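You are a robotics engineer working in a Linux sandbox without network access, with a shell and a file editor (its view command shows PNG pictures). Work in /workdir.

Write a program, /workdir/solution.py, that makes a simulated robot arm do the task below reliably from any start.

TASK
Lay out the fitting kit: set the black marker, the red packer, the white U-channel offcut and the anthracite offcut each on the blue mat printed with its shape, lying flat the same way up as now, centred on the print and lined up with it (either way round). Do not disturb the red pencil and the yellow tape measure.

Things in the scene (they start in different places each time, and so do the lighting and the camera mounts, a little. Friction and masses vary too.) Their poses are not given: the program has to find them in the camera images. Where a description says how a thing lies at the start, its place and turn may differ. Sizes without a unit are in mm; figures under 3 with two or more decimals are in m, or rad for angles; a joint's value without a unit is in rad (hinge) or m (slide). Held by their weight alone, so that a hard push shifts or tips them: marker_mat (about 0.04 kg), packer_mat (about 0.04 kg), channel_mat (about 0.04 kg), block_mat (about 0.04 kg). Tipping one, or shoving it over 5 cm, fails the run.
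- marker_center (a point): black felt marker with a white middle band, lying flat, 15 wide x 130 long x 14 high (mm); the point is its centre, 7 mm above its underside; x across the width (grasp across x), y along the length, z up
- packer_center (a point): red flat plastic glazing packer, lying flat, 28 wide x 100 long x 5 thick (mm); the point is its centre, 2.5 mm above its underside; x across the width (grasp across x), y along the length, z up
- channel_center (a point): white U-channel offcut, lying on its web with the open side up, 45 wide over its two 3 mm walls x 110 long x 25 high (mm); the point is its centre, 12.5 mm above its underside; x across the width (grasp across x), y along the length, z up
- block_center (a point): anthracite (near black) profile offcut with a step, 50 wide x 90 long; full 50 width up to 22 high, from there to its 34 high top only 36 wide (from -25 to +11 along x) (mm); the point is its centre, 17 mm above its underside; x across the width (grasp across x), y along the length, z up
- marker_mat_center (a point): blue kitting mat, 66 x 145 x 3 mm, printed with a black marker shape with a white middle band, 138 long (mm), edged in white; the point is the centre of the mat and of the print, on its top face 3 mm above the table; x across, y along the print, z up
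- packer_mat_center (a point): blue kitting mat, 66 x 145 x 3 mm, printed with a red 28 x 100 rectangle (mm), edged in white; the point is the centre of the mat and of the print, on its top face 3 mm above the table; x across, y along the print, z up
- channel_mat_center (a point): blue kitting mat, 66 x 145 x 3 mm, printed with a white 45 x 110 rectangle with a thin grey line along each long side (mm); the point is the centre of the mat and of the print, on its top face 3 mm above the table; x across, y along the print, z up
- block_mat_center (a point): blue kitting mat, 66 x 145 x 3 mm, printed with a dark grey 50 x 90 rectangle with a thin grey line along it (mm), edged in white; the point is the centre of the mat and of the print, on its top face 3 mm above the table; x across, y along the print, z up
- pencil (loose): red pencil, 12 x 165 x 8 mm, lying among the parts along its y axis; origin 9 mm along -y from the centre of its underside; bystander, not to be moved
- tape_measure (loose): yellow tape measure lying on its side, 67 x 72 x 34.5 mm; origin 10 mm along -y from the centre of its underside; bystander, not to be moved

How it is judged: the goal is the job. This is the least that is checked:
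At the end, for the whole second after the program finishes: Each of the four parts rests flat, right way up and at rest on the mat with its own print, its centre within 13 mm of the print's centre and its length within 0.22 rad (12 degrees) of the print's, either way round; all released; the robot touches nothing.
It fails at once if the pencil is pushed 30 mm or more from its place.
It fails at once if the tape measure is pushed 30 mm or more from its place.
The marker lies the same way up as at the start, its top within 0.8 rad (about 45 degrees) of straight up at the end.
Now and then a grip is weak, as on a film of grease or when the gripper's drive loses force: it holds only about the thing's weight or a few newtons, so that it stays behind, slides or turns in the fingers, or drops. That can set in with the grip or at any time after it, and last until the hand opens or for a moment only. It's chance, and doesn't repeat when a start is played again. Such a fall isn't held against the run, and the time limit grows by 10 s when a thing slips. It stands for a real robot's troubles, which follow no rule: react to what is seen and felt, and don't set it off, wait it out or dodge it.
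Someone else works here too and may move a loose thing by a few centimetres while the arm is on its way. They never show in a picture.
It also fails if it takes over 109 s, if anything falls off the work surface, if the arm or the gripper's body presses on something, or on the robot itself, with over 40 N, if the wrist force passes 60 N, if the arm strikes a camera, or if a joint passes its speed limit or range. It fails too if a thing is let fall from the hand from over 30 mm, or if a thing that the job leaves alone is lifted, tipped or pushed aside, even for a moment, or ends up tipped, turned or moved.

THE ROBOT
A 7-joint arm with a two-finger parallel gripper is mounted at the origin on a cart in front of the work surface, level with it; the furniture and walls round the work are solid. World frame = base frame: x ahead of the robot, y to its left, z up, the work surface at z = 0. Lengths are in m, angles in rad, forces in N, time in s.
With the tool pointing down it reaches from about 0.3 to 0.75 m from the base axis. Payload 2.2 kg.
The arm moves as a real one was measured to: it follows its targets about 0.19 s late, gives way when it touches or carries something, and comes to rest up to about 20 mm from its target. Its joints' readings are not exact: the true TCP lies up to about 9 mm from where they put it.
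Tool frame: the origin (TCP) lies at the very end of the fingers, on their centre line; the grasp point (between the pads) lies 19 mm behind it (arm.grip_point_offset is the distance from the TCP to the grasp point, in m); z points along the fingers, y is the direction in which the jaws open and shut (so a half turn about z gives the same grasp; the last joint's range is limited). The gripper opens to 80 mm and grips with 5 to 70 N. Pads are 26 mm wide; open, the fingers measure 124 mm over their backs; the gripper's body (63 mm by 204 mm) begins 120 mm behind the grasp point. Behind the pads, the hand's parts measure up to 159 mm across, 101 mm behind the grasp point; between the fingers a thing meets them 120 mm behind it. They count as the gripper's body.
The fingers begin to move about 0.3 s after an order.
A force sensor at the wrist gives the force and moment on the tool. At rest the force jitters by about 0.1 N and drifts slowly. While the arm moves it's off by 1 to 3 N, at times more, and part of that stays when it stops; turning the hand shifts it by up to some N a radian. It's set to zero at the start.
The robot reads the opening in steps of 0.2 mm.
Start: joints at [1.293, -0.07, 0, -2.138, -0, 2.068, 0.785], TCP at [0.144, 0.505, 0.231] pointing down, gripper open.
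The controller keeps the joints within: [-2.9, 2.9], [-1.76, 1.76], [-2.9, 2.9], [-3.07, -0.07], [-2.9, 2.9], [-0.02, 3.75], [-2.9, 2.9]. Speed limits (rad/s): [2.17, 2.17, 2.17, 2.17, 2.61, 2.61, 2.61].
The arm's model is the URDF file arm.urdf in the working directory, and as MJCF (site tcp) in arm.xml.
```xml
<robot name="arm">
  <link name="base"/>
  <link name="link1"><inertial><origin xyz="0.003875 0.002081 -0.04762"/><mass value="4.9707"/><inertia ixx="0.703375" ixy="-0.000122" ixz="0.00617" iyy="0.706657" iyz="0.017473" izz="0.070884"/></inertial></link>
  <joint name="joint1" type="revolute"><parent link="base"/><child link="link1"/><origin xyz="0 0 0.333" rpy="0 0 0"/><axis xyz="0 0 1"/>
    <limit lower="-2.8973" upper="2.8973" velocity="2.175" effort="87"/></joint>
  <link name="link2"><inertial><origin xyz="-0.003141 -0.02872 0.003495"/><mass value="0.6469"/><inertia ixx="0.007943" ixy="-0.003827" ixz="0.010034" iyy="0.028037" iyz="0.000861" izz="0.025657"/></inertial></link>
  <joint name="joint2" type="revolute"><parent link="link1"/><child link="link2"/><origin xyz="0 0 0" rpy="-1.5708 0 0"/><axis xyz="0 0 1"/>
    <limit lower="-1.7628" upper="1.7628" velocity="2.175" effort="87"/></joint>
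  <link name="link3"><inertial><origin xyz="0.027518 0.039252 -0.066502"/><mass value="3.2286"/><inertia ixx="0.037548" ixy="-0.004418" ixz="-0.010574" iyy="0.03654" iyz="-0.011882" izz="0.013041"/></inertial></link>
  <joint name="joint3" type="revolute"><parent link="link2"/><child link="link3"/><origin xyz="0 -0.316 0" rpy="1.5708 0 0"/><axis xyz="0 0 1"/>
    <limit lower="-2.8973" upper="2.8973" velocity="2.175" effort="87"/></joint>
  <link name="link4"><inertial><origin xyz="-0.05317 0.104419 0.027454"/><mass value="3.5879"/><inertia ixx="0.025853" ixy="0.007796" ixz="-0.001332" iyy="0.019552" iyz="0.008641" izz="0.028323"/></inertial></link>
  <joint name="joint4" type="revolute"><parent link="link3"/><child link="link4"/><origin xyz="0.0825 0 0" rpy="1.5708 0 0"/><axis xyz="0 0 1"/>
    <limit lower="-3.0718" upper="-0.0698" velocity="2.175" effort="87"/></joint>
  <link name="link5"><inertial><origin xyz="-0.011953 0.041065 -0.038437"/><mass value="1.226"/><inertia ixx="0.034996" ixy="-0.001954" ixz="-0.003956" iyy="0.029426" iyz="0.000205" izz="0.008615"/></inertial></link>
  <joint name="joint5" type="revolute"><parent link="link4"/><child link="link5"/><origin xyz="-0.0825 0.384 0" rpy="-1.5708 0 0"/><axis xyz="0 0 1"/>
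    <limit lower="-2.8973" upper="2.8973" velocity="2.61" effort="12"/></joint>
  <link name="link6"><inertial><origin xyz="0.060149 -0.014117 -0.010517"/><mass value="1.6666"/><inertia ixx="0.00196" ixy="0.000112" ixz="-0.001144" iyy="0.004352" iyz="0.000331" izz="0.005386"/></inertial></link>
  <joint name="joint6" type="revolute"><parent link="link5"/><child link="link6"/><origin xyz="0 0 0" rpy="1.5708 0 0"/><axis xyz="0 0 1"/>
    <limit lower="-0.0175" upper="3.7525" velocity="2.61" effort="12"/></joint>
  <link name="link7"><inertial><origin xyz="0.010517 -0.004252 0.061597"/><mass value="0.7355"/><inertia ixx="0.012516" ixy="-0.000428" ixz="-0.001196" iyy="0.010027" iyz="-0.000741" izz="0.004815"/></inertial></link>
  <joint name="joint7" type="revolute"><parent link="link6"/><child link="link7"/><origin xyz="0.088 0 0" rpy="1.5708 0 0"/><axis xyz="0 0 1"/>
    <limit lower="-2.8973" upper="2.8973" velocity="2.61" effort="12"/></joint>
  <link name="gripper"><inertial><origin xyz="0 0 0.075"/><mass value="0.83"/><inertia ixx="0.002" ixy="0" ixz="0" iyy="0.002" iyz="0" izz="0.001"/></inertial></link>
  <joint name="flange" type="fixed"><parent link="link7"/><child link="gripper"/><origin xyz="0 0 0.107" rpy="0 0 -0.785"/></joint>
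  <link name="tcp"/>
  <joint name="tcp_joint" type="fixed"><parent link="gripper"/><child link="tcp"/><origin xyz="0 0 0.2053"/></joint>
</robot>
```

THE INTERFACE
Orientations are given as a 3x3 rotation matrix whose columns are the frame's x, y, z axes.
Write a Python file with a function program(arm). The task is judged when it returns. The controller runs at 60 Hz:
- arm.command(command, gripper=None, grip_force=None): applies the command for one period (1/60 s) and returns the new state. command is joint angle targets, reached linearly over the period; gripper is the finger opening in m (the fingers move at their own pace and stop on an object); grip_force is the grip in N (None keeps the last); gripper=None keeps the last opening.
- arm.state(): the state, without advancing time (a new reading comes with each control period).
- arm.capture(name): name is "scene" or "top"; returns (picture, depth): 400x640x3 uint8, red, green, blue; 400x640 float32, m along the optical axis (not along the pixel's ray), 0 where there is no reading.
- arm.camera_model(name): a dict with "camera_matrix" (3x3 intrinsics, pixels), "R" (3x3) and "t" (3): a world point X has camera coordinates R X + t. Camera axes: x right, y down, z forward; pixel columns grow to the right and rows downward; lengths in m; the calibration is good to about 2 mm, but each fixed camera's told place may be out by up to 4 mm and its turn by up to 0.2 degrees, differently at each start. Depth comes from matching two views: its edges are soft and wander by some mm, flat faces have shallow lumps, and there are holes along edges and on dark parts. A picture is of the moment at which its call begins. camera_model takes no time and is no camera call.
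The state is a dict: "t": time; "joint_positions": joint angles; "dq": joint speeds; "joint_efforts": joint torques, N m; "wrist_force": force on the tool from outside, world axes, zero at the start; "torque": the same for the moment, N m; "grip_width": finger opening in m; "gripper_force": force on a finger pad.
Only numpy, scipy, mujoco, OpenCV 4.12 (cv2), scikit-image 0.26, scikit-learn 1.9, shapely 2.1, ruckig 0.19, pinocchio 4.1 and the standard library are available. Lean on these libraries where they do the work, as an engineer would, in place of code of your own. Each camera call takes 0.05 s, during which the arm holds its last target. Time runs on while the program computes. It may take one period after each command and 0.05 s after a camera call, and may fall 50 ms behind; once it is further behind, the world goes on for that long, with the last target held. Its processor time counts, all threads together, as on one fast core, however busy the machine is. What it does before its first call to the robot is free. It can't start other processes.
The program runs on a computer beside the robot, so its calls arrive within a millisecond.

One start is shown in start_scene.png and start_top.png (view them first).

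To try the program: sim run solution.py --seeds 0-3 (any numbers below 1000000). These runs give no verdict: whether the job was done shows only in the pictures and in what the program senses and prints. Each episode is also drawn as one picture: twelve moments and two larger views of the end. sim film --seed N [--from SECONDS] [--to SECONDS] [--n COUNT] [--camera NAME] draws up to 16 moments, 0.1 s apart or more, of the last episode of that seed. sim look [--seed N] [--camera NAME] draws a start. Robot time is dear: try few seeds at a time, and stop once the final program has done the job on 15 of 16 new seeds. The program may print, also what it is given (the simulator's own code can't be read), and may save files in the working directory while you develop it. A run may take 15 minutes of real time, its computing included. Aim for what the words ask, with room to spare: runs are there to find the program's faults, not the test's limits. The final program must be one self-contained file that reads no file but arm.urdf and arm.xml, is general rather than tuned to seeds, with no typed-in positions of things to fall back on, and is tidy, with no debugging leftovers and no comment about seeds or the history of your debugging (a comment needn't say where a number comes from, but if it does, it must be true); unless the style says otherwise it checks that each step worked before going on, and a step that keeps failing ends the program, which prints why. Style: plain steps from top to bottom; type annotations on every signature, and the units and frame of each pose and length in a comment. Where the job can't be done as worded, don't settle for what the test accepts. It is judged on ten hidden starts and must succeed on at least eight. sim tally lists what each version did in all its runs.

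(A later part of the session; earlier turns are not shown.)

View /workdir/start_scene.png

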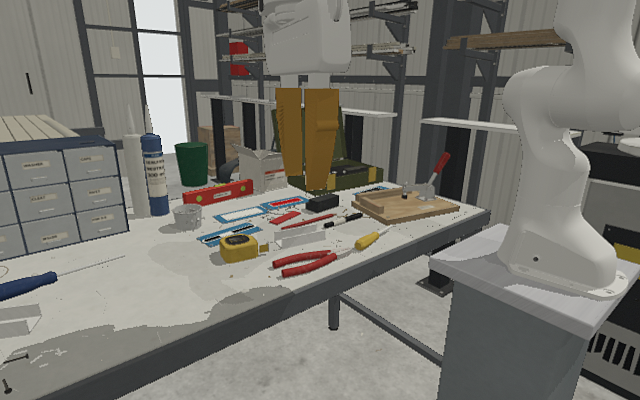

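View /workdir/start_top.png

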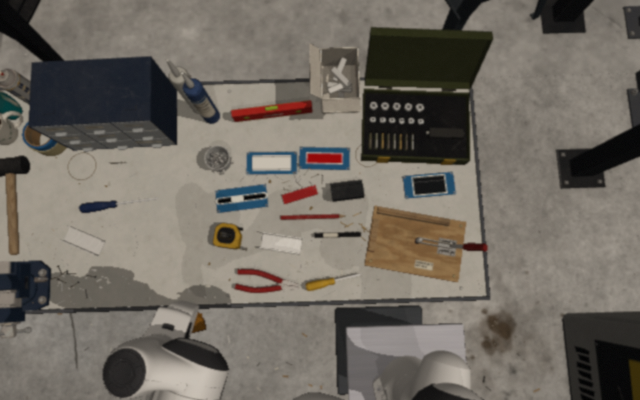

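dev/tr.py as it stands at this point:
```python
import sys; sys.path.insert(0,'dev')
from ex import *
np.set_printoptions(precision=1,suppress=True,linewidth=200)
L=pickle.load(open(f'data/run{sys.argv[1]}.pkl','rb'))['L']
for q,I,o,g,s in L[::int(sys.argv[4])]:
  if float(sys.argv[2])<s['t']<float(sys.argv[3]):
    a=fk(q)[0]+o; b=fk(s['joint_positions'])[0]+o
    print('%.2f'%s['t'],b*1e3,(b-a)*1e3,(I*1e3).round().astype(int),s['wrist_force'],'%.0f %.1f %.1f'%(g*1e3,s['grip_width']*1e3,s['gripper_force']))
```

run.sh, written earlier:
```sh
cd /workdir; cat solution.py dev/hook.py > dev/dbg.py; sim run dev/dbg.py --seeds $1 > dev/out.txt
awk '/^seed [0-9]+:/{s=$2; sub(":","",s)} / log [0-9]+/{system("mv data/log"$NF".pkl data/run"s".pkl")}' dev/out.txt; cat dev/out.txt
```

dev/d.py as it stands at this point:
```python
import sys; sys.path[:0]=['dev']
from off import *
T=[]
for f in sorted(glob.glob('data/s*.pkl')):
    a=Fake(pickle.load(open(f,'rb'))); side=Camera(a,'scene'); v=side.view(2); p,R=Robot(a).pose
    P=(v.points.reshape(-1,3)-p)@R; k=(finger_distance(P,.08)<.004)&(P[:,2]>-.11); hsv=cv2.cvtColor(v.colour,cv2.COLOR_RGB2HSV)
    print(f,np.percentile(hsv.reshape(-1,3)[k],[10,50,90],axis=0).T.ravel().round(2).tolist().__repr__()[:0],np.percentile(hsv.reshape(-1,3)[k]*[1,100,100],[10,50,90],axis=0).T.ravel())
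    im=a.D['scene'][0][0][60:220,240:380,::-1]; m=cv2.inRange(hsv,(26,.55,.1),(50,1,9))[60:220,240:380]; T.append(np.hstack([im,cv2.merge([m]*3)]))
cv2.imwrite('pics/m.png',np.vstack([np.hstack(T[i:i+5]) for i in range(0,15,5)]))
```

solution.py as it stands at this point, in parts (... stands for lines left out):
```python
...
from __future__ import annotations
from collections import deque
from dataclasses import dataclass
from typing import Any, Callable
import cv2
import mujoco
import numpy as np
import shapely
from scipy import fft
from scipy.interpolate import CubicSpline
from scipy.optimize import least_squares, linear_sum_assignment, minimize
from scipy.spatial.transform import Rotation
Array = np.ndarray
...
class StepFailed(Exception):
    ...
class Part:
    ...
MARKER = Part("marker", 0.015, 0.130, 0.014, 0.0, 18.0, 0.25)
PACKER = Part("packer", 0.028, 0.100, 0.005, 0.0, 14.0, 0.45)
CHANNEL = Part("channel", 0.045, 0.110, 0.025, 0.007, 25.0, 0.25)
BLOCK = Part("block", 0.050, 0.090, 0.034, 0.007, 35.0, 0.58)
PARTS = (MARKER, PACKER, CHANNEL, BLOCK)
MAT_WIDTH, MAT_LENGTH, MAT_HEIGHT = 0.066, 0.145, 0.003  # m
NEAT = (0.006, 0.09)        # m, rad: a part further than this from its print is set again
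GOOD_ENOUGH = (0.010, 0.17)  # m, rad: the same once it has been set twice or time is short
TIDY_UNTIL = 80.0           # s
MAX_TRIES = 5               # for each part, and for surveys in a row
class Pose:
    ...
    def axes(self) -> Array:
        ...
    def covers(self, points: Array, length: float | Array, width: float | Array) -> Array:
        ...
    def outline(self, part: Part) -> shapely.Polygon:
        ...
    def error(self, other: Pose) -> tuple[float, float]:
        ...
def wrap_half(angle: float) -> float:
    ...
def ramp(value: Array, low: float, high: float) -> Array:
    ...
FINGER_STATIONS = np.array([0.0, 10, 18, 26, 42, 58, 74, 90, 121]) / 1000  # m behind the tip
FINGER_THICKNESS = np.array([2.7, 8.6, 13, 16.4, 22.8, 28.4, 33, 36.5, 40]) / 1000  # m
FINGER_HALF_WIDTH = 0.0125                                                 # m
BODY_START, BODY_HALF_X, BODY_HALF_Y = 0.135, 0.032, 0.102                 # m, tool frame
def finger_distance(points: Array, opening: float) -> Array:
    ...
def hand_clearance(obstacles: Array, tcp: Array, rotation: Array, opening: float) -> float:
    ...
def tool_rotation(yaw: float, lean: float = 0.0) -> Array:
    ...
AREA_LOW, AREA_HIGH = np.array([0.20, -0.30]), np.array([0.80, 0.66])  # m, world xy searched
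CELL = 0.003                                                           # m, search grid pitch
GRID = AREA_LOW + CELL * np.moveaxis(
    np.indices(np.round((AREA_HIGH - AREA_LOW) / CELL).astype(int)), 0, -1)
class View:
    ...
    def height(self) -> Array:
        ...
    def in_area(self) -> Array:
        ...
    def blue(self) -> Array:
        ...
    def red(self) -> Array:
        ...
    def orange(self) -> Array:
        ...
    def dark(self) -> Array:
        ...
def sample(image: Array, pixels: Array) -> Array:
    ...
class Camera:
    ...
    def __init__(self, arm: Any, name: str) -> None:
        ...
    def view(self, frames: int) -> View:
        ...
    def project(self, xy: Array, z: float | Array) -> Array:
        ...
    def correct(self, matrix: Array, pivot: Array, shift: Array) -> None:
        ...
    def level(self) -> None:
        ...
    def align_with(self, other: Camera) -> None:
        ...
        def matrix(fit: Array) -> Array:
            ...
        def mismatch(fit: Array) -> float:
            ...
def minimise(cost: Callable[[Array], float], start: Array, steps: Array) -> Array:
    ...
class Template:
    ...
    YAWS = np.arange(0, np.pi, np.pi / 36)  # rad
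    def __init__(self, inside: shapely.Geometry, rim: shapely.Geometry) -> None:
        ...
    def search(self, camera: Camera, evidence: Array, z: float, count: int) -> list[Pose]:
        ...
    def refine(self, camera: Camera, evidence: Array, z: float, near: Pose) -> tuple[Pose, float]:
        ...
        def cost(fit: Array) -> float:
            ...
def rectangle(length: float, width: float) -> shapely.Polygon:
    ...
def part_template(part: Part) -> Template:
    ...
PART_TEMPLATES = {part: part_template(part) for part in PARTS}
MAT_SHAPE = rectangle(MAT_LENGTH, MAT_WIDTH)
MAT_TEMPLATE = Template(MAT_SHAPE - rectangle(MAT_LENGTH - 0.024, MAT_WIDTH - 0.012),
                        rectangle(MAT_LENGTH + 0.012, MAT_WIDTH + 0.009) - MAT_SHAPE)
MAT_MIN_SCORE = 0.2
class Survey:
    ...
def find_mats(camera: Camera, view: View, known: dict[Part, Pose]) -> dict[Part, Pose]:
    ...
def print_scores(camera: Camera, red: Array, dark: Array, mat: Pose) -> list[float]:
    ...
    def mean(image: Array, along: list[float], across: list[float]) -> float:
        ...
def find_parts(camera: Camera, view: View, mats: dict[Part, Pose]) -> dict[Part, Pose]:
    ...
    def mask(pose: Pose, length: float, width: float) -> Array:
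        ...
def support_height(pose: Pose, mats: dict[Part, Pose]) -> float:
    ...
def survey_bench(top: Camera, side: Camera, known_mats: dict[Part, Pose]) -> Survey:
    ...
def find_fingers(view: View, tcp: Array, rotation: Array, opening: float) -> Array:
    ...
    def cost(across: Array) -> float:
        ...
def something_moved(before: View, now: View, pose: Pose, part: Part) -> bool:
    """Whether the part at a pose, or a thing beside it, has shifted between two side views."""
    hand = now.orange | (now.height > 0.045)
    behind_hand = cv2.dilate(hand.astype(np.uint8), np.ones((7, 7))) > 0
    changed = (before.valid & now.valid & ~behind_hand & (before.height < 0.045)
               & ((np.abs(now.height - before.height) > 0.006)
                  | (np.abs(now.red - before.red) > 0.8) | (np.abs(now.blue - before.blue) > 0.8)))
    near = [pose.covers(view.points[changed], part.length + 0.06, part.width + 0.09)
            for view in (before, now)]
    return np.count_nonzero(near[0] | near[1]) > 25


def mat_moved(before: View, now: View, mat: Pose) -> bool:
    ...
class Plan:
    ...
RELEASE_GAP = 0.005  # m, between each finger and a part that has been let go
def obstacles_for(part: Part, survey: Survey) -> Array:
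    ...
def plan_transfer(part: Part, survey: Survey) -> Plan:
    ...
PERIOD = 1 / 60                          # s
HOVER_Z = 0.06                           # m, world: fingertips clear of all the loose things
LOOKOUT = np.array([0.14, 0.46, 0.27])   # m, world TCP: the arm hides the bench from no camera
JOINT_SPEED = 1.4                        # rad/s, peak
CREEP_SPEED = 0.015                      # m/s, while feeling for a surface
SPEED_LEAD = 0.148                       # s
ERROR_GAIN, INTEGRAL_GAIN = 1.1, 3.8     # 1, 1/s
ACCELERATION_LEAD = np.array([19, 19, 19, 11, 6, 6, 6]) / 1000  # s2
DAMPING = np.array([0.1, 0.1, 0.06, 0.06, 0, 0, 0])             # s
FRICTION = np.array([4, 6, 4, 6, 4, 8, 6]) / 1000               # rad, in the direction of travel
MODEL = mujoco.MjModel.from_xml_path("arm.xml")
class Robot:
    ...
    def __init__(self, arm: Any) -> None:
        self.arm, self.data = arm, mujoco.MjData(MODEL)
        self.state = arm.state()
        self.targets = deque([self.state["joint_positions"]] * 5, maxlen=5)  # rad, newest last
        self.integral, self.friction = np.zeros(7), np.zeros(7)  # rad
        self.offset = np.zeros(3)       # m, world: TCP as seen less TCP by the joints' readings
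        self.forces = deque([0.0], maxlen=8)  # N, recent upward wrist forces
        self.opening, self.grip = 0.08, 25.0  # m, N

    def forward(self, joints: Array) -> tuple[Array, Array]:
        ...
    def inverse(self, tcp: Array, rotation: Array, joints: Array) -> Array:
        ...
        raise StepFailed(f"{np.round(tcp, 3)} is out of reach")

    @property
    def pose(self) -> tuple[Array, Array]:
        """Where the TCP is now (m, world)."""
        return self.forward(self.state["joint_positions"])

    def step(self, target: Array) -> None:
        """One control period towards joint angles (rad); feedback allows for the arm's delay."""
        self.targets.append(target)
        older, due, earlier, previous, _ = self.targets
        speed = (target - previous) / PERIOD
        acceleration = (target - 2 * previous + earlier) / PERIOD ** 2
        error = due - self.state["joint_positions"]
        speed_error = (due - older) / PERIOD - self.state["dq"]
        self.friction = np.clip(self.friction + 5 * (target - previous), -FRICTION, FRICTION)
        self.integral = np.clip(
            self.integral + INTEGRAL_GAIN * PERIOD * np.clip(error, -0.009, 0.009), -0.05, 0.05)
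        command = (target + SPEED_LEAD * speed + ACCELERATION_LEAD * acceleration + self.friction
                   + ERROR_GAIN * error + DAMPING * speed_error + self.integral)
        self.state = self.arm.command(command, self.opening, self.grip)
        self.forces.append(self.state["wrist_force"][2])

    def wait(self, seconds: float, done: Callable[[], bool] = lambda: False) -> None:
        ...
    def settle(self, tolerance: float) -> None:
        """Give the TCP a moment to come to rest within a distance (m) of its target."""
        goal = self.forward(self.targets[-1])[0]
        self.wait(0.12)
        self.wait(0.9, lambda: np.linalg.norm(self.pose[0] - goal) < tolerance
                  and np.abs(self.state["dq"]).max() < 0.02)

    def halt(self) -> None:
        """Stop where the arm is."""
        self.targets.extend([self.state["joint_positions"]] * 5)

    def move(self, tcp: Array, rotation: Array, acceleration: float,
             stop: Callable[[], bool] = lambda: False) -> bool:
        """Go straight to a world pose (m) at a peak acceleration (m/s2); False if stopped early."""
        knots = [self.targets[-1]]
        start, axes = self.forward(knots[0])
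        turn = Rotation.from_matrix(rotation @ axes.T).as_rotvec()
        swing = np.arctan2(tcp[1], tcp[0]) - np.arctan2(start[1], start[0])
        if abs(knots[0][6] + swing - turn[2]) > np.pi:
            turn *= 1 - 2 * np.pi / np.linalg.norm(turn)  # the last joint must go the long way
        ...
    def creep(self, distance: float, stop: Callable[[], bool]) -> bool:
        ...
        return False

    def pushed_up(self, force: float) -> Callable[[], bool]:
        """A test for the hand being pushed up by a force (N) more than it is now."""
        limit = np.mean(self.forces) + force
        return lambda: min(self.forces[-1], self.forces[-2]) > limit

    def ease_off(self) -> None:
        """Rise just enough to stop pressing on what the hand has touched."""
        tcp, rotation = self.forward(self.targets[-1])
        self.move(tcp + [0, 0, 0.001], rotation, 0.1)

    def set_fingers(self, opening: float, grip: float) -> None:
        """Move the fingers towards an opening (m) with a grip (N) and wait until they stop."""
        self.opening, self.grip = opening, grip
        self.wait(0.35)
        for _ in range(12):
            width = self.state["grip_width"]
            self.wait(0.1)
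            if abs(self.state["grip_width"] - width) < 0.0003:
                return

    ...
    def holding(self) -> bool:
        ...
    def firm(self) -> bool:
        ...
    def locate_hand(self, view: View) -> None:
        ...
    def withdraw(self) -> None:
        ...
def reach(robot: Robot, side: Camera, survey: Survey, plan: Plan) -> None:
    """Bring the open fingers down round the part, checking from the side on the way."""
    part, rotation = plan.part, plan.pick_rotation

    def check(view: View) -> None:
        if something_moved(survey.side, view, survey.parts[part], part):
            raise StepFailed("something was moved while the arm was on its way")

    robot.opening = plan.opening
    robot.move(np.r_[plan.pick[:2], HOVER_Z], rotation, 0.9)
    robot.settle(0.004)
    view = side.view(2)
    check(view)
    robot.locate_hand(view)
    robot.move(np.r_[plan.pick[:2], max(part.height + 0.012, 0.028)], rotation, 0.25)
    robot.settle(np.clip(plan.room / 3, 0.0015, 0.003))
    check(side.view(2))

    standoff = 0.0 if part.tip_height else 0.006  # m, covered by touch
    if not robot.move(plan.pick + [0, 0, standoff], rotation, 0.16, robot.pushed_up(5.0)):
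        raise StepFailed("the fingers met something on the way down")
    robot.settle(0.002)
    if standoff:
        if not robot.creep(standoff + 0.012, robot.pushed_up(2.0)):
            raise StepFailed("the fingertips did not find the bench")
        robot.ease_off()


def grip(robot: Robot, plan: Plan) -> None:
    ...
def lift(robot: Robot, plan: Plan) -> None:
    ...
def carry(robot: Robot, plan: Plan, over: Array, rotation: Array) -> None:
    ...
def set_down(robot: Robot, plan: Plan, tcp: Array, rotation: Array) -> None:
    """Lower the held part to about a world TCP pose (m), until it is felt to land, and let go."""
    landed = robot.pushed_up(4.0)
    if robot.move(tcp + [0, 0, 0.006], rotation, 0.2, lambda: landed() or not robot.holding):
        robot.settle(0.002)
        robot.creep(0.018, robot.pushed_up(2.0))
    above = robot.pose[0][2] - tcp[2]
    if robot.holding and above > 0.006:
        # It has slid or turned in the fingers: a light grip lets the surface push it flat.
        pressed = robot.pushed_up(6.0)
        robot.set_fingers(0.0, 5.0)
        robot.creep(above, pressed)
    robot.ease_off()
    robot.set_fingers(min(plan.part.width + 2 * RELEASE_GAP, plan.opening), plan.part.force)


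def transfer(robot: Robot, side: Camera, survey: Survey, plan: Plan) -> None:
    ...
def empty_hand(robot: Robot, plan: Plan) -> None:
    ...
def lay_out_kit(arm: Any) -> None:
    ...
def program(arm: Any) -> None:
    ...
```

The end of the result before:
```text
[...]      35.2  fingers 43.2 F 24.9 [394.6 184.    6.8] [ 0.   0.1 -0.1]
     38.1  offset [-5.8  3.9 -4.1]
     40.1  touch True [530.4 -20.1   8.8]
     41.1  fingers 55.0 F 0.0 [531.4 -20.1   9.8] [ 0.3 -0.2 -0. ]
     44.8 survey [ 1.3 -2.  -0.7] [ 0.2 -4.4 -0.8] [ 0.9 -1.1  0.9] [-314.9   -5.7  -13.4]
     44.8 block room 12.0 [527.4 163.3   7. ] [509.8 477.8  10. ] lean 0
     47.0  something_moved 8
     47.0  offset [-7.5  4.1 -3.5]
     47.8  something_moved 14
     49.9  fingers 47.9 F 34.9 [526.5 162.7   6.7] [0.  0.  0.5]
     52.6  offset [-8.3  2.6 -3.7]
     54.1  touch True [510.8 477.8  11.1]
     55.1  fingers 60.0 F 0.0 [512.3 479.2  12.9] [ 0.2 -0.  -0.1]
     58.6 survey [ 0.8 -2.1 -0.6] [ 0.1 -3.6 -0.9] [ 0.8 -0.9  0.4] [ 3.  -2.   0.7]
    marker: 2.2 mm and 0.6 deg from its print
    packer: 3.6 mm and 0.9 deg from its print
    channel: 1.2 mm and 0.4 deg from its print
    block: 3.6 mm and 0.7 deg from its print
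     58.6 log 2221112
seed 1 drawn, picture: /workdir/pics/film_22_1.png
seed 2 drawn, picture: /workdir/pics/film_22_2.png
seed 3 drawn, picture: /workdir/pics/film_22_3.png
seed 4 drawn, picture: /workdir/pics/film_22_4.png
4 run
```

```bash
cd /workdir; cat > dev/end.py <<'E'
import sys,cv2,numpy as np
im=[cv2.putText(cv2.resize(cv2.imread(f)[790:1010,110:470],None,fx=1.6,fy=1.6,interpolation=cv2.INTER_CUBIC),f.split('_')[-1][:-4],(5,340),0,.8,(0,0,255),2) for f in sys.argv[1:]]
n=2 if len(im)<=4 else 3
im+=[0*im[0]]*(-len(im)%n)
cv2.imwrite('pics/m.png',np.vstack([np.hstack(im[i:i+n]) for i in range(0,len(im),n)]))
E
python3 dev/end.py pics/film_22_*; python3 dev/tr.py 1 48.6 50.2 3; echo; python3 dev/tr.py 2 42 43.6 4
```

View /workdir/pics/m.png

```text
48.61 [408.3 280.6   6.5] [-0.2  0.3  0.2] [ 10  -3 -13   6   0   9  -3] [-0.1 -0.1  0.1] 40 40.0 0.0
48.66 [408.4 280.7   6.5] [-0.1  0.4  0.4] [ 10  -2 -13   7   1   9  -3] [-0.2  0.2  0.1] 40 40.0 0.0
48.71 [408.4 280.7   6.5] [-0.1  0.4  0.5] [ 11  -2 -14   7   1   8  -4] [0.2 0.1 0.3] 40 40.0 0.0
48.76 [408.4 280.6   6.5] [-0.1  0.3  0.5] [ 11  -2 -14   7   1   8  -4] [0.2 0.2 0.2] 40 40.0 0.0
48.81 [408.4 280.5   6.3] [-0.1  0.2  0.3] [ 11  -1 -14   8   1   7  -5] [ 0.  -0.1  0.2] 40 40.0 0.0
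48.86 [408.3 280.5   6.2] [-0.2  0.1  0.2] [ 11  -1 -14   8   1   7  -5] [0.2 0.1 0.1] 40 40.0 0.0
48.91 [408.2 280.4   6. ] [-0.3  0.1  0.2] [ 11  -1 -15   8   1   7  -6] [0.5 0.3 0.5] 40 40.0 0.0
48.96 [408.  280.3   5.7] [-0.5 -0.   0.1] [ 12   0 -15   9   1   6  -7] [ 0.1 -0.   0.4] 40 40.0 0.0
49.01 [407.7 280.1   5.1] [-0.8 -0.3  0. ] [ 12   0 -15   9   2   6  -7] [ 0.5 -0.1  0.5] 40 40.0 0.0
49.06 [407.4 279.9   4.3] [-1.1 -0.5 -0.1] [ 12   0 -15  10   2   6  -8] [ 0.3 -0.3  0.7] 40 40.0 0.0
49.11 [407.4 279.8   3.5] [-1.1 -0.5 -0.2] [ 12   1 -15  10   2   7  -8] [ 0.1 -0.3  0.1] 40 40.0 0.0
49.16 [407.9 280.1   2.8] [-0.7 -0.2 -0.1] [ 12   1 -16  10   2   7  -9] [ 0.3 -0.6  0.2] 40 40.0 0.0
49.21 [408.6 280.5   2.3] [0.  0.2 0.1] [ 12   1 -16  11   2   7  -9] [ 0.1 -0.2 -0. ] 40 40.0 0.0
49.26 [409.2 280.9   1.9] [0.6 0.5 0.5] [ 12   2 -16  11   2   7 -10] [0.6 0.2 0.1] 40 40.0 0.0
49.31 [409.4 281.1   1.4] [0.8 0.7 0.7] [ 12   2 -16  11   2   6 -10] [ 0.  -0.3  1.3] 40 40.0 0.7
49.36 [409.5 281.1   1.1] [ 0.  0. -0.] [ 12   2 -16  11   2   6 -11] [-1.2 -0.8  4.1] 40 40.0 2.2
49.41 [409.5 281.1   1.1] [ 0.1  0.  -0. ] [ 12   2 -16  11   2   6 -11] [-1.3 -0.9  3.9] 40 40.0 2.1
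49.46 [409.7 281.3   1.3] [0.3 0.2 0. ] [ 12   2 -16  11   2   6 -11] [-1.6 -1.2  2.4] 40 40.0 1.3
49.51 [410.5 281.8   1.8] [1.  0.7 0.2] [ 12   2 -16  11   2   6 -11] [ 0.1 -0.3 -0.2] 40 40.0 0.0
49.56 [411.5 282.4   2.5] [2.  1.3 0.5] [ 12   1 -16  10   2   6 -11] [0.  0.5 0.3] 40 40.0 0.0
49.61 [412.3 283.    3. ] [2.8 1.9 0.8] [ 12   1 -16   9   2   5 -11] [-0.3  0.2  0.2] 0 40.0 0.0
49.66 [412.5 283.1   3.1] [3. 2. 1.] [ 12   0 -16   8   2   5 -11] [-0.2 -0.1  0.3] 0 40.0 0.0
49.71 [412.5 283.1   3.1] [3. 2. 1.] [ 12   0 -16   7   3   4 -11] [ 0.4 -0.1  0.3] 0 40.0 0.0
49.76 [412.5 283.1   3.1] [3. 2. 1.] [ 12  -1 -16   6   3   4 -11] [-0.2 -0.3  0.2] 0 40.0 0.0
49.81 [412.5 283.1   3.1] [3. 2. 1.] [ 12  -1 -16   4   3   3 -11] [ 0.1 -0.2  0.5] 0 40.0 0.0
49.86 [412.5 283.1   3.1] [3. 2. 1.] [ 12  -2 -16   3   3   3 -11] [ 0.3 -0.1  0.8] 0 40.0 0.0
49.91 [412.5 283.1   3.1] [3. 2. 1.] [ 12  -2 -16   2   3   2 -11] [-0.1 -0.3  0.2] 0 39.7 0.0
49.96 [412.5 283.1   3.1] [3. 2. 1.] [ 12  -3 -16   1   3   2 -11] [-0.3  0.1  0.4] 0 36.6 0.0
50.01 [412.5 283.1   3.1] [3. 2. 1.] [ 12  -3 -16   0   3   2 -11] [0.1 0.1 0.4] 0 32.2 0.0
50.06 [412.5 283.1   3.1] [3. 2. 1.] [ 12  -4 -16  -1   3   1 -11] [ 0.1 -0.1  0.2] 0 27.6 0.7
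50.11 [412.5 283.1   3.1] [3. 2. 1.] [ 12  -4 -16  -3   3   1 -11] [ 0.1 -0.   0.5] 0 25.4 14.0
50.16 [412.4 283.1   3.1] [3.  2.  0.9] [ 12  -5 -16  -4   3   0 -11] [ 0.1 -0.1  0.7] 0 25.4 14.0

42.02 [611.6 336.8  16.5] [-1.  -0.8 -0.2] [-10  -1  14  13   0 -11  -9] [-0.4  0.1 -0.6] 0 42.3 25.0
42.08 [611.9 336.9  16.6] [-0.8 -0.7  0.5] [-10  -1  14  12   0  -9  -9] [-0.2  0.  -0.5] 0 42.3 25.0
42.15 [612.3 337.2  16.8] [-0.4 -0.5  0.8] [-10  -1  14  12   0  -7  -9] [ 0.1 -0.1 -0.7] 0 42.3 25.0
42.22 [612.3 337.2  16.7] [-0.4 -0.4  0.7] [-10  -1  14  11   0  -6  -9] [ 0.1 -0.  -0.3] 0 42.3 25.0
42.28 [612.3 337.2  16.5] [-0.4 -0.4  0.5] [-10  -1  14  11   1  -4  -9] [-0.3  0.   0.3] 0 42.3 25.0
42.35 [612.4 337.2  16.3] [-0.3 -0.4  0.4] [-10  -1  14  10   1  -3 -10] [ 0.1 -0.3  0.3] 0 42.3 25.0
42.42 [612.5 337.3  16. ] [-0.2 -0.3  0.6] [-10  -1  14   9   1  -2 -10] [-0.1 -0.2  0.8] 0 42.3 25.0
42.48 [612.7 337.4  15.9] [0.1 0.1 0. ] [-10  -1  14   9   1  -1 -10] [-0.3 -0.3  1.9] 0 42.3 25.0
42.55 [613.  337.5  15.9] [ 0.4  0.2 -0. ] [-10  -1  14   9   1  -2 -10] [-0.6 -0.5  1.4] 0 42.3 25.0
42.62 [613.4 337.8  16.3] [0.9 0.4 0.1] [-10  -1  14   9   1  -2 -10] [-0.2 -0.6 -0.6] 0 42.3 25.0
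42.68 [614.  338.   16.9] [1.4 0.7 0.1] [-10  -1  14   9   1  -3 -10] [ 0.1 -0.5 -0.7] 0 42.3 25.0
42.75 [614.1 338.1  17.1] [1.6 0.8 0.2] [-10  -2  14   8   1  -3 -10] [-0.1  0.1 -0.9] 55 42.3 25.0
42.82 [614.1 338.1  17.1] [1.6 0.8 0.2] [-10  -2  14   7   1  -4 -10] [ 0.  -0.  -0.7] 55 42.3 25.0
42.88 [614.1 338.1  17.1] [1.6 0.8 0.2] [-10  -3  14   6   1  -5 -10] [-0.1 -0.3 -0.9] 55 42.3 25.0
42.95 [614.1 338.1  17.1] [1.6 0.8 0.2] [-10  -3  14   6   1  -5 -10] [-0.1 -0.4 -0.8] 55 42.3 25.0
43.02 [614.1 338.1  17.1] [1.6 0.8 0.2] [-10  -3  14   5   1  -6 -10] [-0.1 -0.2 -1. ] 55 42.8 16.4
43.08 [614.1 338.1  17.1] [1.6 0.8 0.2] [-10  -4  14   4   1  -7 -10] [-0.2 -0.2  0.4] 55 47.1 0.0
43.15 [614.2 338.2  17.1] [1.6 0.8 0.2] [-10  -4  14   3   1  -8 -10] [ 0.  -0.   0.2] 55 52.5 0.0
43.22 [614.2 338.2  17.1] [1.6 0.8 0.2] [-10  -5  14   3   1  -8 -10] [ 0.1 -0.  -0. ] 55 54.4 0.0
43.28 [614.2 338.2  17.1] [1.6 0.8 0.2] [-10  -5  14   2   1  -9 -10] [-0.2 -0.2  0.1] 55 54.9 0.0
43.35 [614.2 338.2  17.1] [1.6 0.8 0.2] [-10  -6  14   1   1 -10 -10] [-0.1 -0.4  0. ] 55 55.0 0.0
43.42 [614.2 338.2  17.1] [1.6 0.8 0.2] [-10  -6  14   0   1 -11 -10] [-0.1 -0.  -0.1] 55 55.0 0.0
43.48 [614.2 338.2  17.1] [1.6 0.8 0.2] [-10  -7  14   0   1 -11 -10] [-0.2  0.  -0.1] 55 55.0 0.0
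43.55 [614.2 338.2  17.1] [1.6 0.8 0.1] [-10  -7  14  -1   1 -12 -10] [-0.1 -0.2  0. ] 55 55.0 0.0
```

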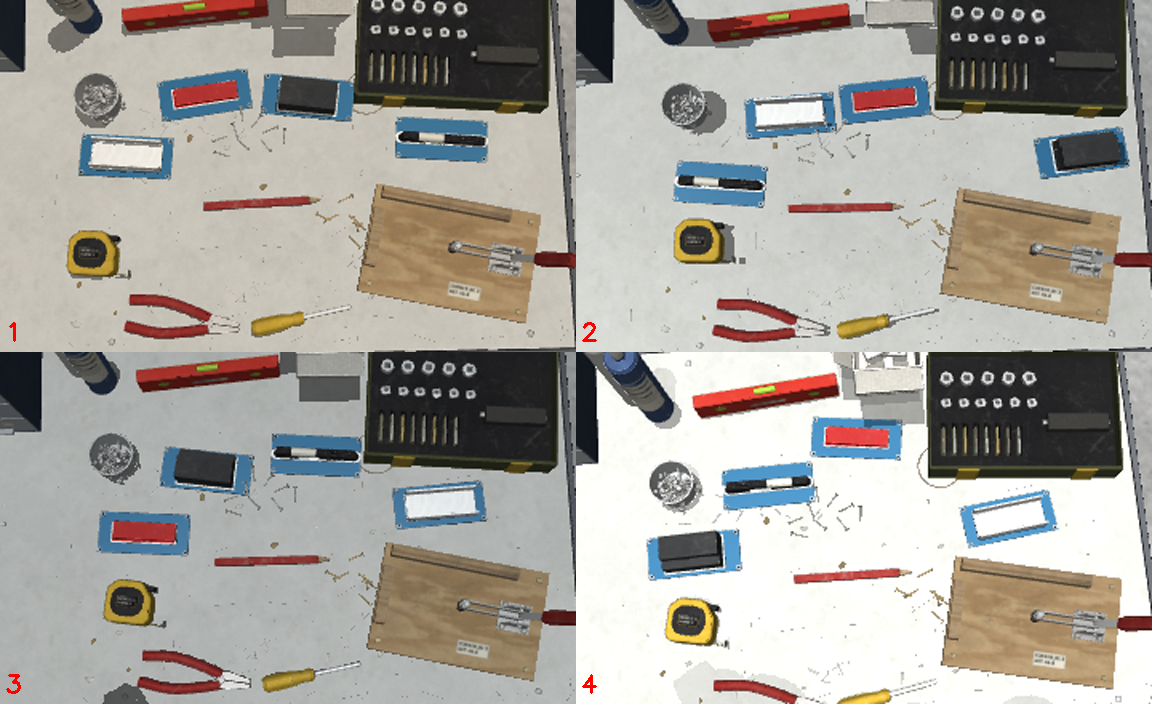

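```bash
cd /workdir; python3 dev/tr.py 2 38.3 42 12 | awk '{print $1,$(NF-1),$NF}' | tr '\n' ';'; echo; python3 dev/tr.py 1 21 26 14 | awk '{print $1,$(NF-1),$NF}'| tr '\n' ';'; echo;  python3 dev/tr.py 1 50 55 14 | awk '{print $1,$(NF-1),$NF}'| tr '\n' ';'; echo; python3 dev/tr.py 2 52 58 14 | awk '{print $1,$(NF-1),$NF}'| tr '\n' ';'; echo
python3 - <<'E'
s=open('solution.py').read()
def rep(a,b):
    global s
    assert s.count(a)==1,a
    s=s.replace(a,b)
def span(a,b,new):
    global s
    i=s.index(a); j=s.index(b,i); s=s[:i]+new+s[j:]
span("    def halt(","    def move(",'''    def halt(self) -> None:
        """Stop on the present path at the height reached, and cease pressing on."""
        tcp, rotation = self.forward(self.targets[-1])
        tcp[2] = self.pose[0][2] + 0.0003
        self.targets.extend([self.inverse(tcp, rotation, self.targets[-1])] * 5)
        self.friction = np.zeros(7)

''')
span("    def ease_off(","    def set_fingers","")
rep('''    if standoff:
        if not robot.creep(standoff + 0.012, robot.pushed_up(2.0)):
            raise StepFailed("the fingertips did not find the bench")
        robot.ease_off()
''','''    if standoff and not robot.creep(standoff + 0.012, robot.pushed_up(2.0)):
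        raise StepFailed("the fingertips did not find the bench")
''')
rep("    robot.ease_off()\n","    # Ease off, so that the opening fingertips do not drag the mat.\n    robot.move(robot.target[0] + [0, 0, 0.0005], rotation, 0.1)\n")
s=s.replace("self.forward(self.targets[-1])","self.target")
rep("    def step(self",'''    @property
    def target(self) -> tuple[Array, Array]:
        """Where the TCP is being sent (m, world)."""
        return self.forward(self.targets[-1])

    def step(self''')
rep("before.height) > 0.006","before.height) > 0.007")
open('solution.py','w').write(s)
E
cp dev/hook.py dev/hook0.py; cat >> dev/hook.py <<'E'
_tr2=transfer; _done=set(); _mm=mat_moved
def transfer(r,s,sv,p):
    odd=abs(_A[0].camera_model('top')['t'][0]-.1740)<.001
    off={PACKER:[.011,0],MARKER:[0,.010]} if odd else {PACKER:[0,.010],CHANNEL:[.008,-.018]}
    if p.part in off and p.part not in _done: _done.add(p.part); p.place[:2]+=np.array(off[p.part])@sv.mats[p.part].axes; print('INJECT',off[p.part])
    _tr2(r,s,sv,p)
def mat_moved(*a):
    if 'm' not in _done and abs(_A[0].camera_model('top')['t'][0]-.1740)<.001: _done.add('m'); _done.discard(MARKER); _done.discard(PACKER); return True
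    return _mm(*a)
TIDY_UNTIL=95
E
bash dev/run.sh 5-6; cp dev/hook0.py dev/hook.py
```

```text
38.45 46.7 0.0;38.65 43.1 24.9;38.85 43.1 24.9;39.05 43.1 24.9;39.25 43.1 24.9;39.45 43.1 24.9;39.65 43.1 24.9;39.85 43.1 24.9;40.05 43.1 24.9;40.25 43.1 24.9;40.45 44.2 8.8;40.65 42.3 25.0;40.85 42.3 25.0;41.05 42.3 25.0;41.35 42.3 25.0;41.55 42.3 25.0;41.75 42.3 25.0;41.95 42.3 25.0;
21.01 59.8 0.0;21.24 42.9 25.0;21.48 42.9 25.0;21.71 42.9 25.0;21.94 42.9 25.0;22.18 42.9 25.0;22.41 42.9 25.0;22.64 42.9 25.0;22.88 42.9 25.0;23.11 42.9 25.0;23.34 42.9 25.0;23.57 42.9 25.0;23.81 42.9 25.0;24.04 42.9 25.0;24.38 42.9 25.0;24.61 42.9 25.0;24.84 42.9 25.0;25.07 42.9 25.0;25.31 42.9 25.0;25.54 42.9 25.0;25.77 42.9 25.0;
50.02 30.7 0.0;50.26 25.4 14.0;50.49 25.4 14.0;50.73 25.4 14.0;50.96 25.4 14.0;51.19 25.4 14.0;51.42 25.4 14.0;51.66 25.4 14.0;51.89 25.4 14.0;52.12 25.4 14.0;52.36 25.4 14.0;52.59 25.4 14.0;52.83 25.4 14.0;53.16 25.4 14.0;53.39 25.4 14.0;53.62 25.4 14.0;53.86 25.4 14.0;54.09 25.4 14.0;54.33 25.4 14.0;54.56 25.4 14.0;54.79 25.4 14.0;
52.04 65.9 0.0;52.27 47.3 35.0;52.51 47.3 35.0;52.74 47.3 35.0;52.98 47.3 35.0;53.21 47.3 35.0;53.44 47.3 35.0;53.67 47.3 35.0;53.91 47.3 35.0;54.14 47.3 35.0;54.38 47.3 35.0;54.61 47.3 35.0;54.84 47.3 35.0;55.08 47.3 35.0;55.31 47.3 35.0;55.64 47.3 35.0;55.88 47.3 35.0;56.11 47.3 35.0;56.34 47.3 35.0;56.58 47.3 35.0;56.81 47.3 35.0;57.04 47.3 35.0;57.27 47.3 35.0;57.51 47.3 35.0;57.74 47.3 35.0;57.98 47.3 35.0;
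seed 5: ran (90.44 s, 1.09 s of it while the program computed)
  peaks (forces smoothed over 0.04 s; joint_speed as a share of its limit): {'wrist_N': 5.64, 'joint_speed': 0.62}
  printed:
      0.9 survey [294.6 236.6 -30.2] [-15.2 246.7 -10.8] [-20.8  95.2  -3. ] [-306.4  -42.7   10. ]
      0.9 marker room 12.0 [354.1 268.9   0. ] [548.7 -55.    3. ] lean 0
      2.8  offset [-4.7  3.1  0.2]
      5.3  touch True [354.2 269.3   2.8]
      6.0  fingers 11.6 F 18.0 [355.5 269.1   3.2] [ 0.2 -0.2  0.7]
      9.3  offset [-5.5  4.1 -3.4]
     11.3  touch True [549.5 -55.1   3.6]
     12.3  fingers 25.0 F 0.2 [549.7 -54.8   3.8] [-0.2 -0.1  0.3]
     16.1 survey [-0.9 -2.1 -1.4] [-15.2 246.7 -10.8] [-21.   95.1  -3.5] [-306.4  -42.8   10.4]
    INJECT [0, 0.01]
     16.1 packer room 12.0 [379.3 191.2   0. ] [615.9 174.9   3. ] lean 0
     18.1  offset [-4.8  2.9 -1.4]
     20.8  touch True [380.7 192.2   1. ]
     21.6  fingers 25.7 F 14.1 [382.  191.5   1.4] [ 0.4 -0.2  0.7]
     24.4  offset [-5.9  3.6 -4.8]
     26.4  touch True [616.5 175.1   3.2]
     27.4  fingers 38.0 F 0.0 [616.8 175.9   3.6] [ 0.2 -0.   0.1]
     31.2 survey [-0.8 -2.5 -1.5] [ 1.6  9.5 -1.4] [-20.3  95.   -3.3] [-306.4  -42.6   10. ]
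    INJECT [0.008, -0.018]
     31.2 channel room 12.0 [527.4 297.2   7. ] [636.4 338.3  10. ] lean 0
     33.1  offset [-5.3  2.  -3.7]
     36.0  fingers 43.1 F 25.0 [526.6 296.9   6.9] [-0.   0.  -0.1]
     38.4  offset [-6.1  2.3 -5.2]
     40.2  touch True [636.9 338.6   9.6]
     41.2  fingers 55.0 F 0.0 [636.8 339.5  10.5] [ 0.  -0.2  0.3]
     45.5 survey [-0.8 -2.3 -1. ] [ 1.8  9.5 -1.1] [  9.  -21.9  -1.4] [-306.4  -42.7   10.2]
     45.5 block room 12.0 [520.6 154.    7. ] [524.5 463.3  10. ] lean 0
     47.7  offset [-4.7  3.2 -3.1]
     50.6  fingers 48.1 F 34.9 [520.  153.6   6.9] [-0.2 -0.4  0.2]
     53.4  offset [-6.5  2.1 -3.6]
     55.0  touch True [525.7 463.7  11.3]
     56.0  fingers 60.0 F 0.0 [525.8 463.8  11.5] [-0.  -0.   0.1]
     59.5 survey [-0.9 -2.5 -0.8] [ 1.5  8.4 -1.8] [  8.5 -22.1  -0.9] [ 1.4 -2.1 -0.6]
     59.5 channel room 12.0 [640.4 339.3  10. ] [619.4 328.3  10. ] lean 0
     62.8  offset [-6.5  2.2 -5.1]
     65.6  fingers 42.9 F 25.0 [640.5 339.5  10.2] [ 0.  -0.4  0.5]
     67.5  offset [-5.9  2.2 -5.4]
     69.3  touch True [619.1 328.3   9.5]
     70.3  fingers 55.0 F 0.0 [621.9 329.8  11.6] [ 0.3 -0.1  0.7]
     74.3 survey [ 0.  -2.2 -1.5] [ 2.8 10.  -1.8] [ 1.6 -7.7 -1.5] [ 1.3 -1.7 -1.2]
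     74.3 packer room 1.8 [617.5 185.1   3. ] [626.8 181.    3. ] lean 0
     76.7  offset [-6.1  3.8 -4.9]
     77.8  something_moved 5
     79.4  touch True [617.1 185.4   3.1]
     80.1  fingers 25.6 F 14.0 [619.  185.9   4.4] [-0.1 -0.2  0.3]
     81.9  offset [-5.7  4.2 -4. ]
     83.9  touch True [627.3 181.2   5.2]
     84.9  fingers 38.0 F 0.0 [627.6 182.2   5.9] [ 0.1 -0.1  0.3]
     88.8 survey [-0.7 -2.5 -1.1] [ 0.5 -1.6  1.6] [ 0.6 -7.4 -1.6] [ 1.5 -1.7 -0.9]
    marker: 2.6 mm and 1.1 deg from its print
    packer: 1.7 mm and 1.6 deg from its print
    channel: 7.4 mm and 1.6 deg from its print
    block: 2.3 mm and 0.9 deg from its print
     88.8 log 2097314
seed 6: ran (106.9 s, 1.17 s of it while the program computed)
  peaks (forces smoothed over 0.04 s; joint_speed as a share of its limit): {'wrist_N': 4.98, 'joint_speed': 0.63}
  printed:
      0.8 survey [-192.4  -43.2   76.3] [-151.3  163.4   25.8] [175.5 -37.5  -8.6] [213.  142.6 -24.4]
    INJECT [0, 0.01]
      0.9 marker room 12.0 [444.2 300.7   0. ] [395.1 494.1   3. ] lean 0
      4.2  offset [ 1.  -0.2 -2.2]
      6.8  touch True [444.2 301.3   1.4]
      7.6  fingers 11.6 F 18.0 [445.5 301.8   2.2] [-0.6 -0.4  0.5]
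    11.0 s, marker: its mat was moved; looking again
     15.2  touch True [444.5 301.2   2.1]
     16.2  fingers 25.0 F 0.0 [446.2 302.6   3. ] [-0.5 -0.3  0.2]
     19.3 survey [-191.   -44.1   75.1] [-151.4  163.3   25.7] [175.8 -37.6  -8.9] [213.2 142.5 -24.8]
    INJECT [0, 0.01]
     19.3 marker room 12.0 [445.2 302.1   0. ] [395.1 494.1   3. ] lean 0
     21.3  offset [ 1.1  0.1 -2. ]
     23.9  touch True [445.3 302.5   1.6]
     24.6  fingers 11.6 F 18.0 [445.9 303.    2. ] [-0.5 -0.2  0.4]
     28.1  offset [-4.3  0.1 -1.2]
     29.8  touch True [395.6 494.2   6.7]
     30.8  fingers 25.0 F 0.1 [395.7 495.1   6.9] [-0.4  0.2  0.2]
     33.6 survey [-1.7  7.5 -0. ] [-151.3  163.4   25.8] [175.8 -37.4  -9. ] [212.9 142.6 -24.5]
    INJECT [0.011, 0]
     33.6 packer room 12.0 [459.7 173.    0. ] [622.5 335.9   3. ] lean 0
     35.8  offset [ 0.4 -0.1 -1.7]
     38.4  touch True [460.6 173.3   1.3]
     39.1  fingers 25.7 F 14.0 [461.8 173.    1.8] [-0.5  0.2  0. ]
     41.9  offset [-3.7  1.4 -3.9]
     43.3  touch True [623.4 335.6   4.9]
     44.3  fingers 38.0 F 0.2 [622.8 337.5   5.1] [-0.4  0.1  0.3]
     48.3 survey [-1.9  8.   0.5] [17.1 -0.2 -0.1] [175.8 -37.4  -9.3] [212.9 142.5 -25. ]
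     48.4 channel room 12.0 [541.7 130.2   7. ] [524.4 -48.7  10. ] lean 0
     50.6  offset [-1.2  1.6 -3.1]
     53.5  fingers 43.1 F 25.0 [541.4 130.3   7. ] [-0.5  0.2  0.6]
     56.1  offset [-0.1  1.7 -3.9]
     58.0  touch True [524.9 -48.4   8.6]
     59.0  fingers 55.0 F 0.0 [527.9 -48.8   9.9] [-0.5  0.1 -0.1]
     62.8 survey [-1.9  7.5  0.2] [17.7 -0.4 -0. ] [-3.4 -5.7 -1.6] [213.  142.7 -24.6]
     62.8 block room 12.0 [490.5 388.8   7. ] [622.4 169.   10. ] lean 0
     65.1  offset [-4.1  0.5 -0.8]
     68.0  fingers 47.6 F 35.0 [490.6 388.9   6.8] [-0.2  0.3  1.2]
     71.0  offset [-1.8  2.4 -3.5]
     73.2  touch True [622.3 168.9   7.4]
     74.2  fingers 60.0 F 0.0 [623.3 169.8   8.6] [-0.2  0.2  0.2]
     78.0 survey [-1.7  7.8  0.2] [15.3 -0.8  0.4] [-2.8 -5.9 -1.1] [ 0.5 -0.7 -0.8]
     78.0 marker room 12.0 [397.3 492.4   3. ] [405.1 493.9   3. ] lean 0
     79.8  offset [-3.4  0.1 -2. ]
     82.2  touch True [397.2 492.3   5.3]
     83.0  fingers 11.5 F 18.1 [396.9 492.8   5.3] [0.3 0.3 2.5]
     84.3  mat_moved 59
    84.2 s, marker: its mat was moved; looking again
     86.4  touch True [397.7 492.6   5.4]
     87.4  fingers 25.0 F 0.0 [399.7 494.3   7.1] [-0.3  0.1 -0.3]
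     90.2 survey [-2.5 -4.6 -1.1] [15.9 -0.3 -0.4] [-3.7 -5.8 -1.3] [ 0.5 -0.6 -0.6]
     90.2 packer room 12.0 [622.8 340.8   3. ] [622.5 324.9   3. ] lean 0
     93.1  offset [-3.4  1.5 -4. ]
     95.8  touch True [622.8 341.    4.3]
     96.5  fingers 24.3 F 14.0 [624.3 341.8   5.2] [-0.2  0.3  0.1]
     98.3  offset [-3.5  1.7 -4. ]
    100.4  touch True [621.7 324.5   4.9]
    101.4  fingers 38.0 F 0.0 [623.8 327.1   6.6] [-0.4  0.1 -0.1]
    105.4 survey [-2.8 -4.2 -0.8] [ 4.5 -2.7 -1.6] [-3.7 -5.5 -1.3] [ 0.5 -0.4 -0.5]
    marker: 5.1 mm and 0.8 deg from its print
    packer: 5.2 mm and 1.6 deg from its print
    channel: 6.6 mm and 1.3 deg from its print
    block: 0.7 mm and 0.5 deg from its print
    105.4 log 1740632
seed 5 drawn, picture: /workdir/pics/film_24_5.png
seed 6 drawn, picture: /workdir/pics/film_24_6.png
2 run
```

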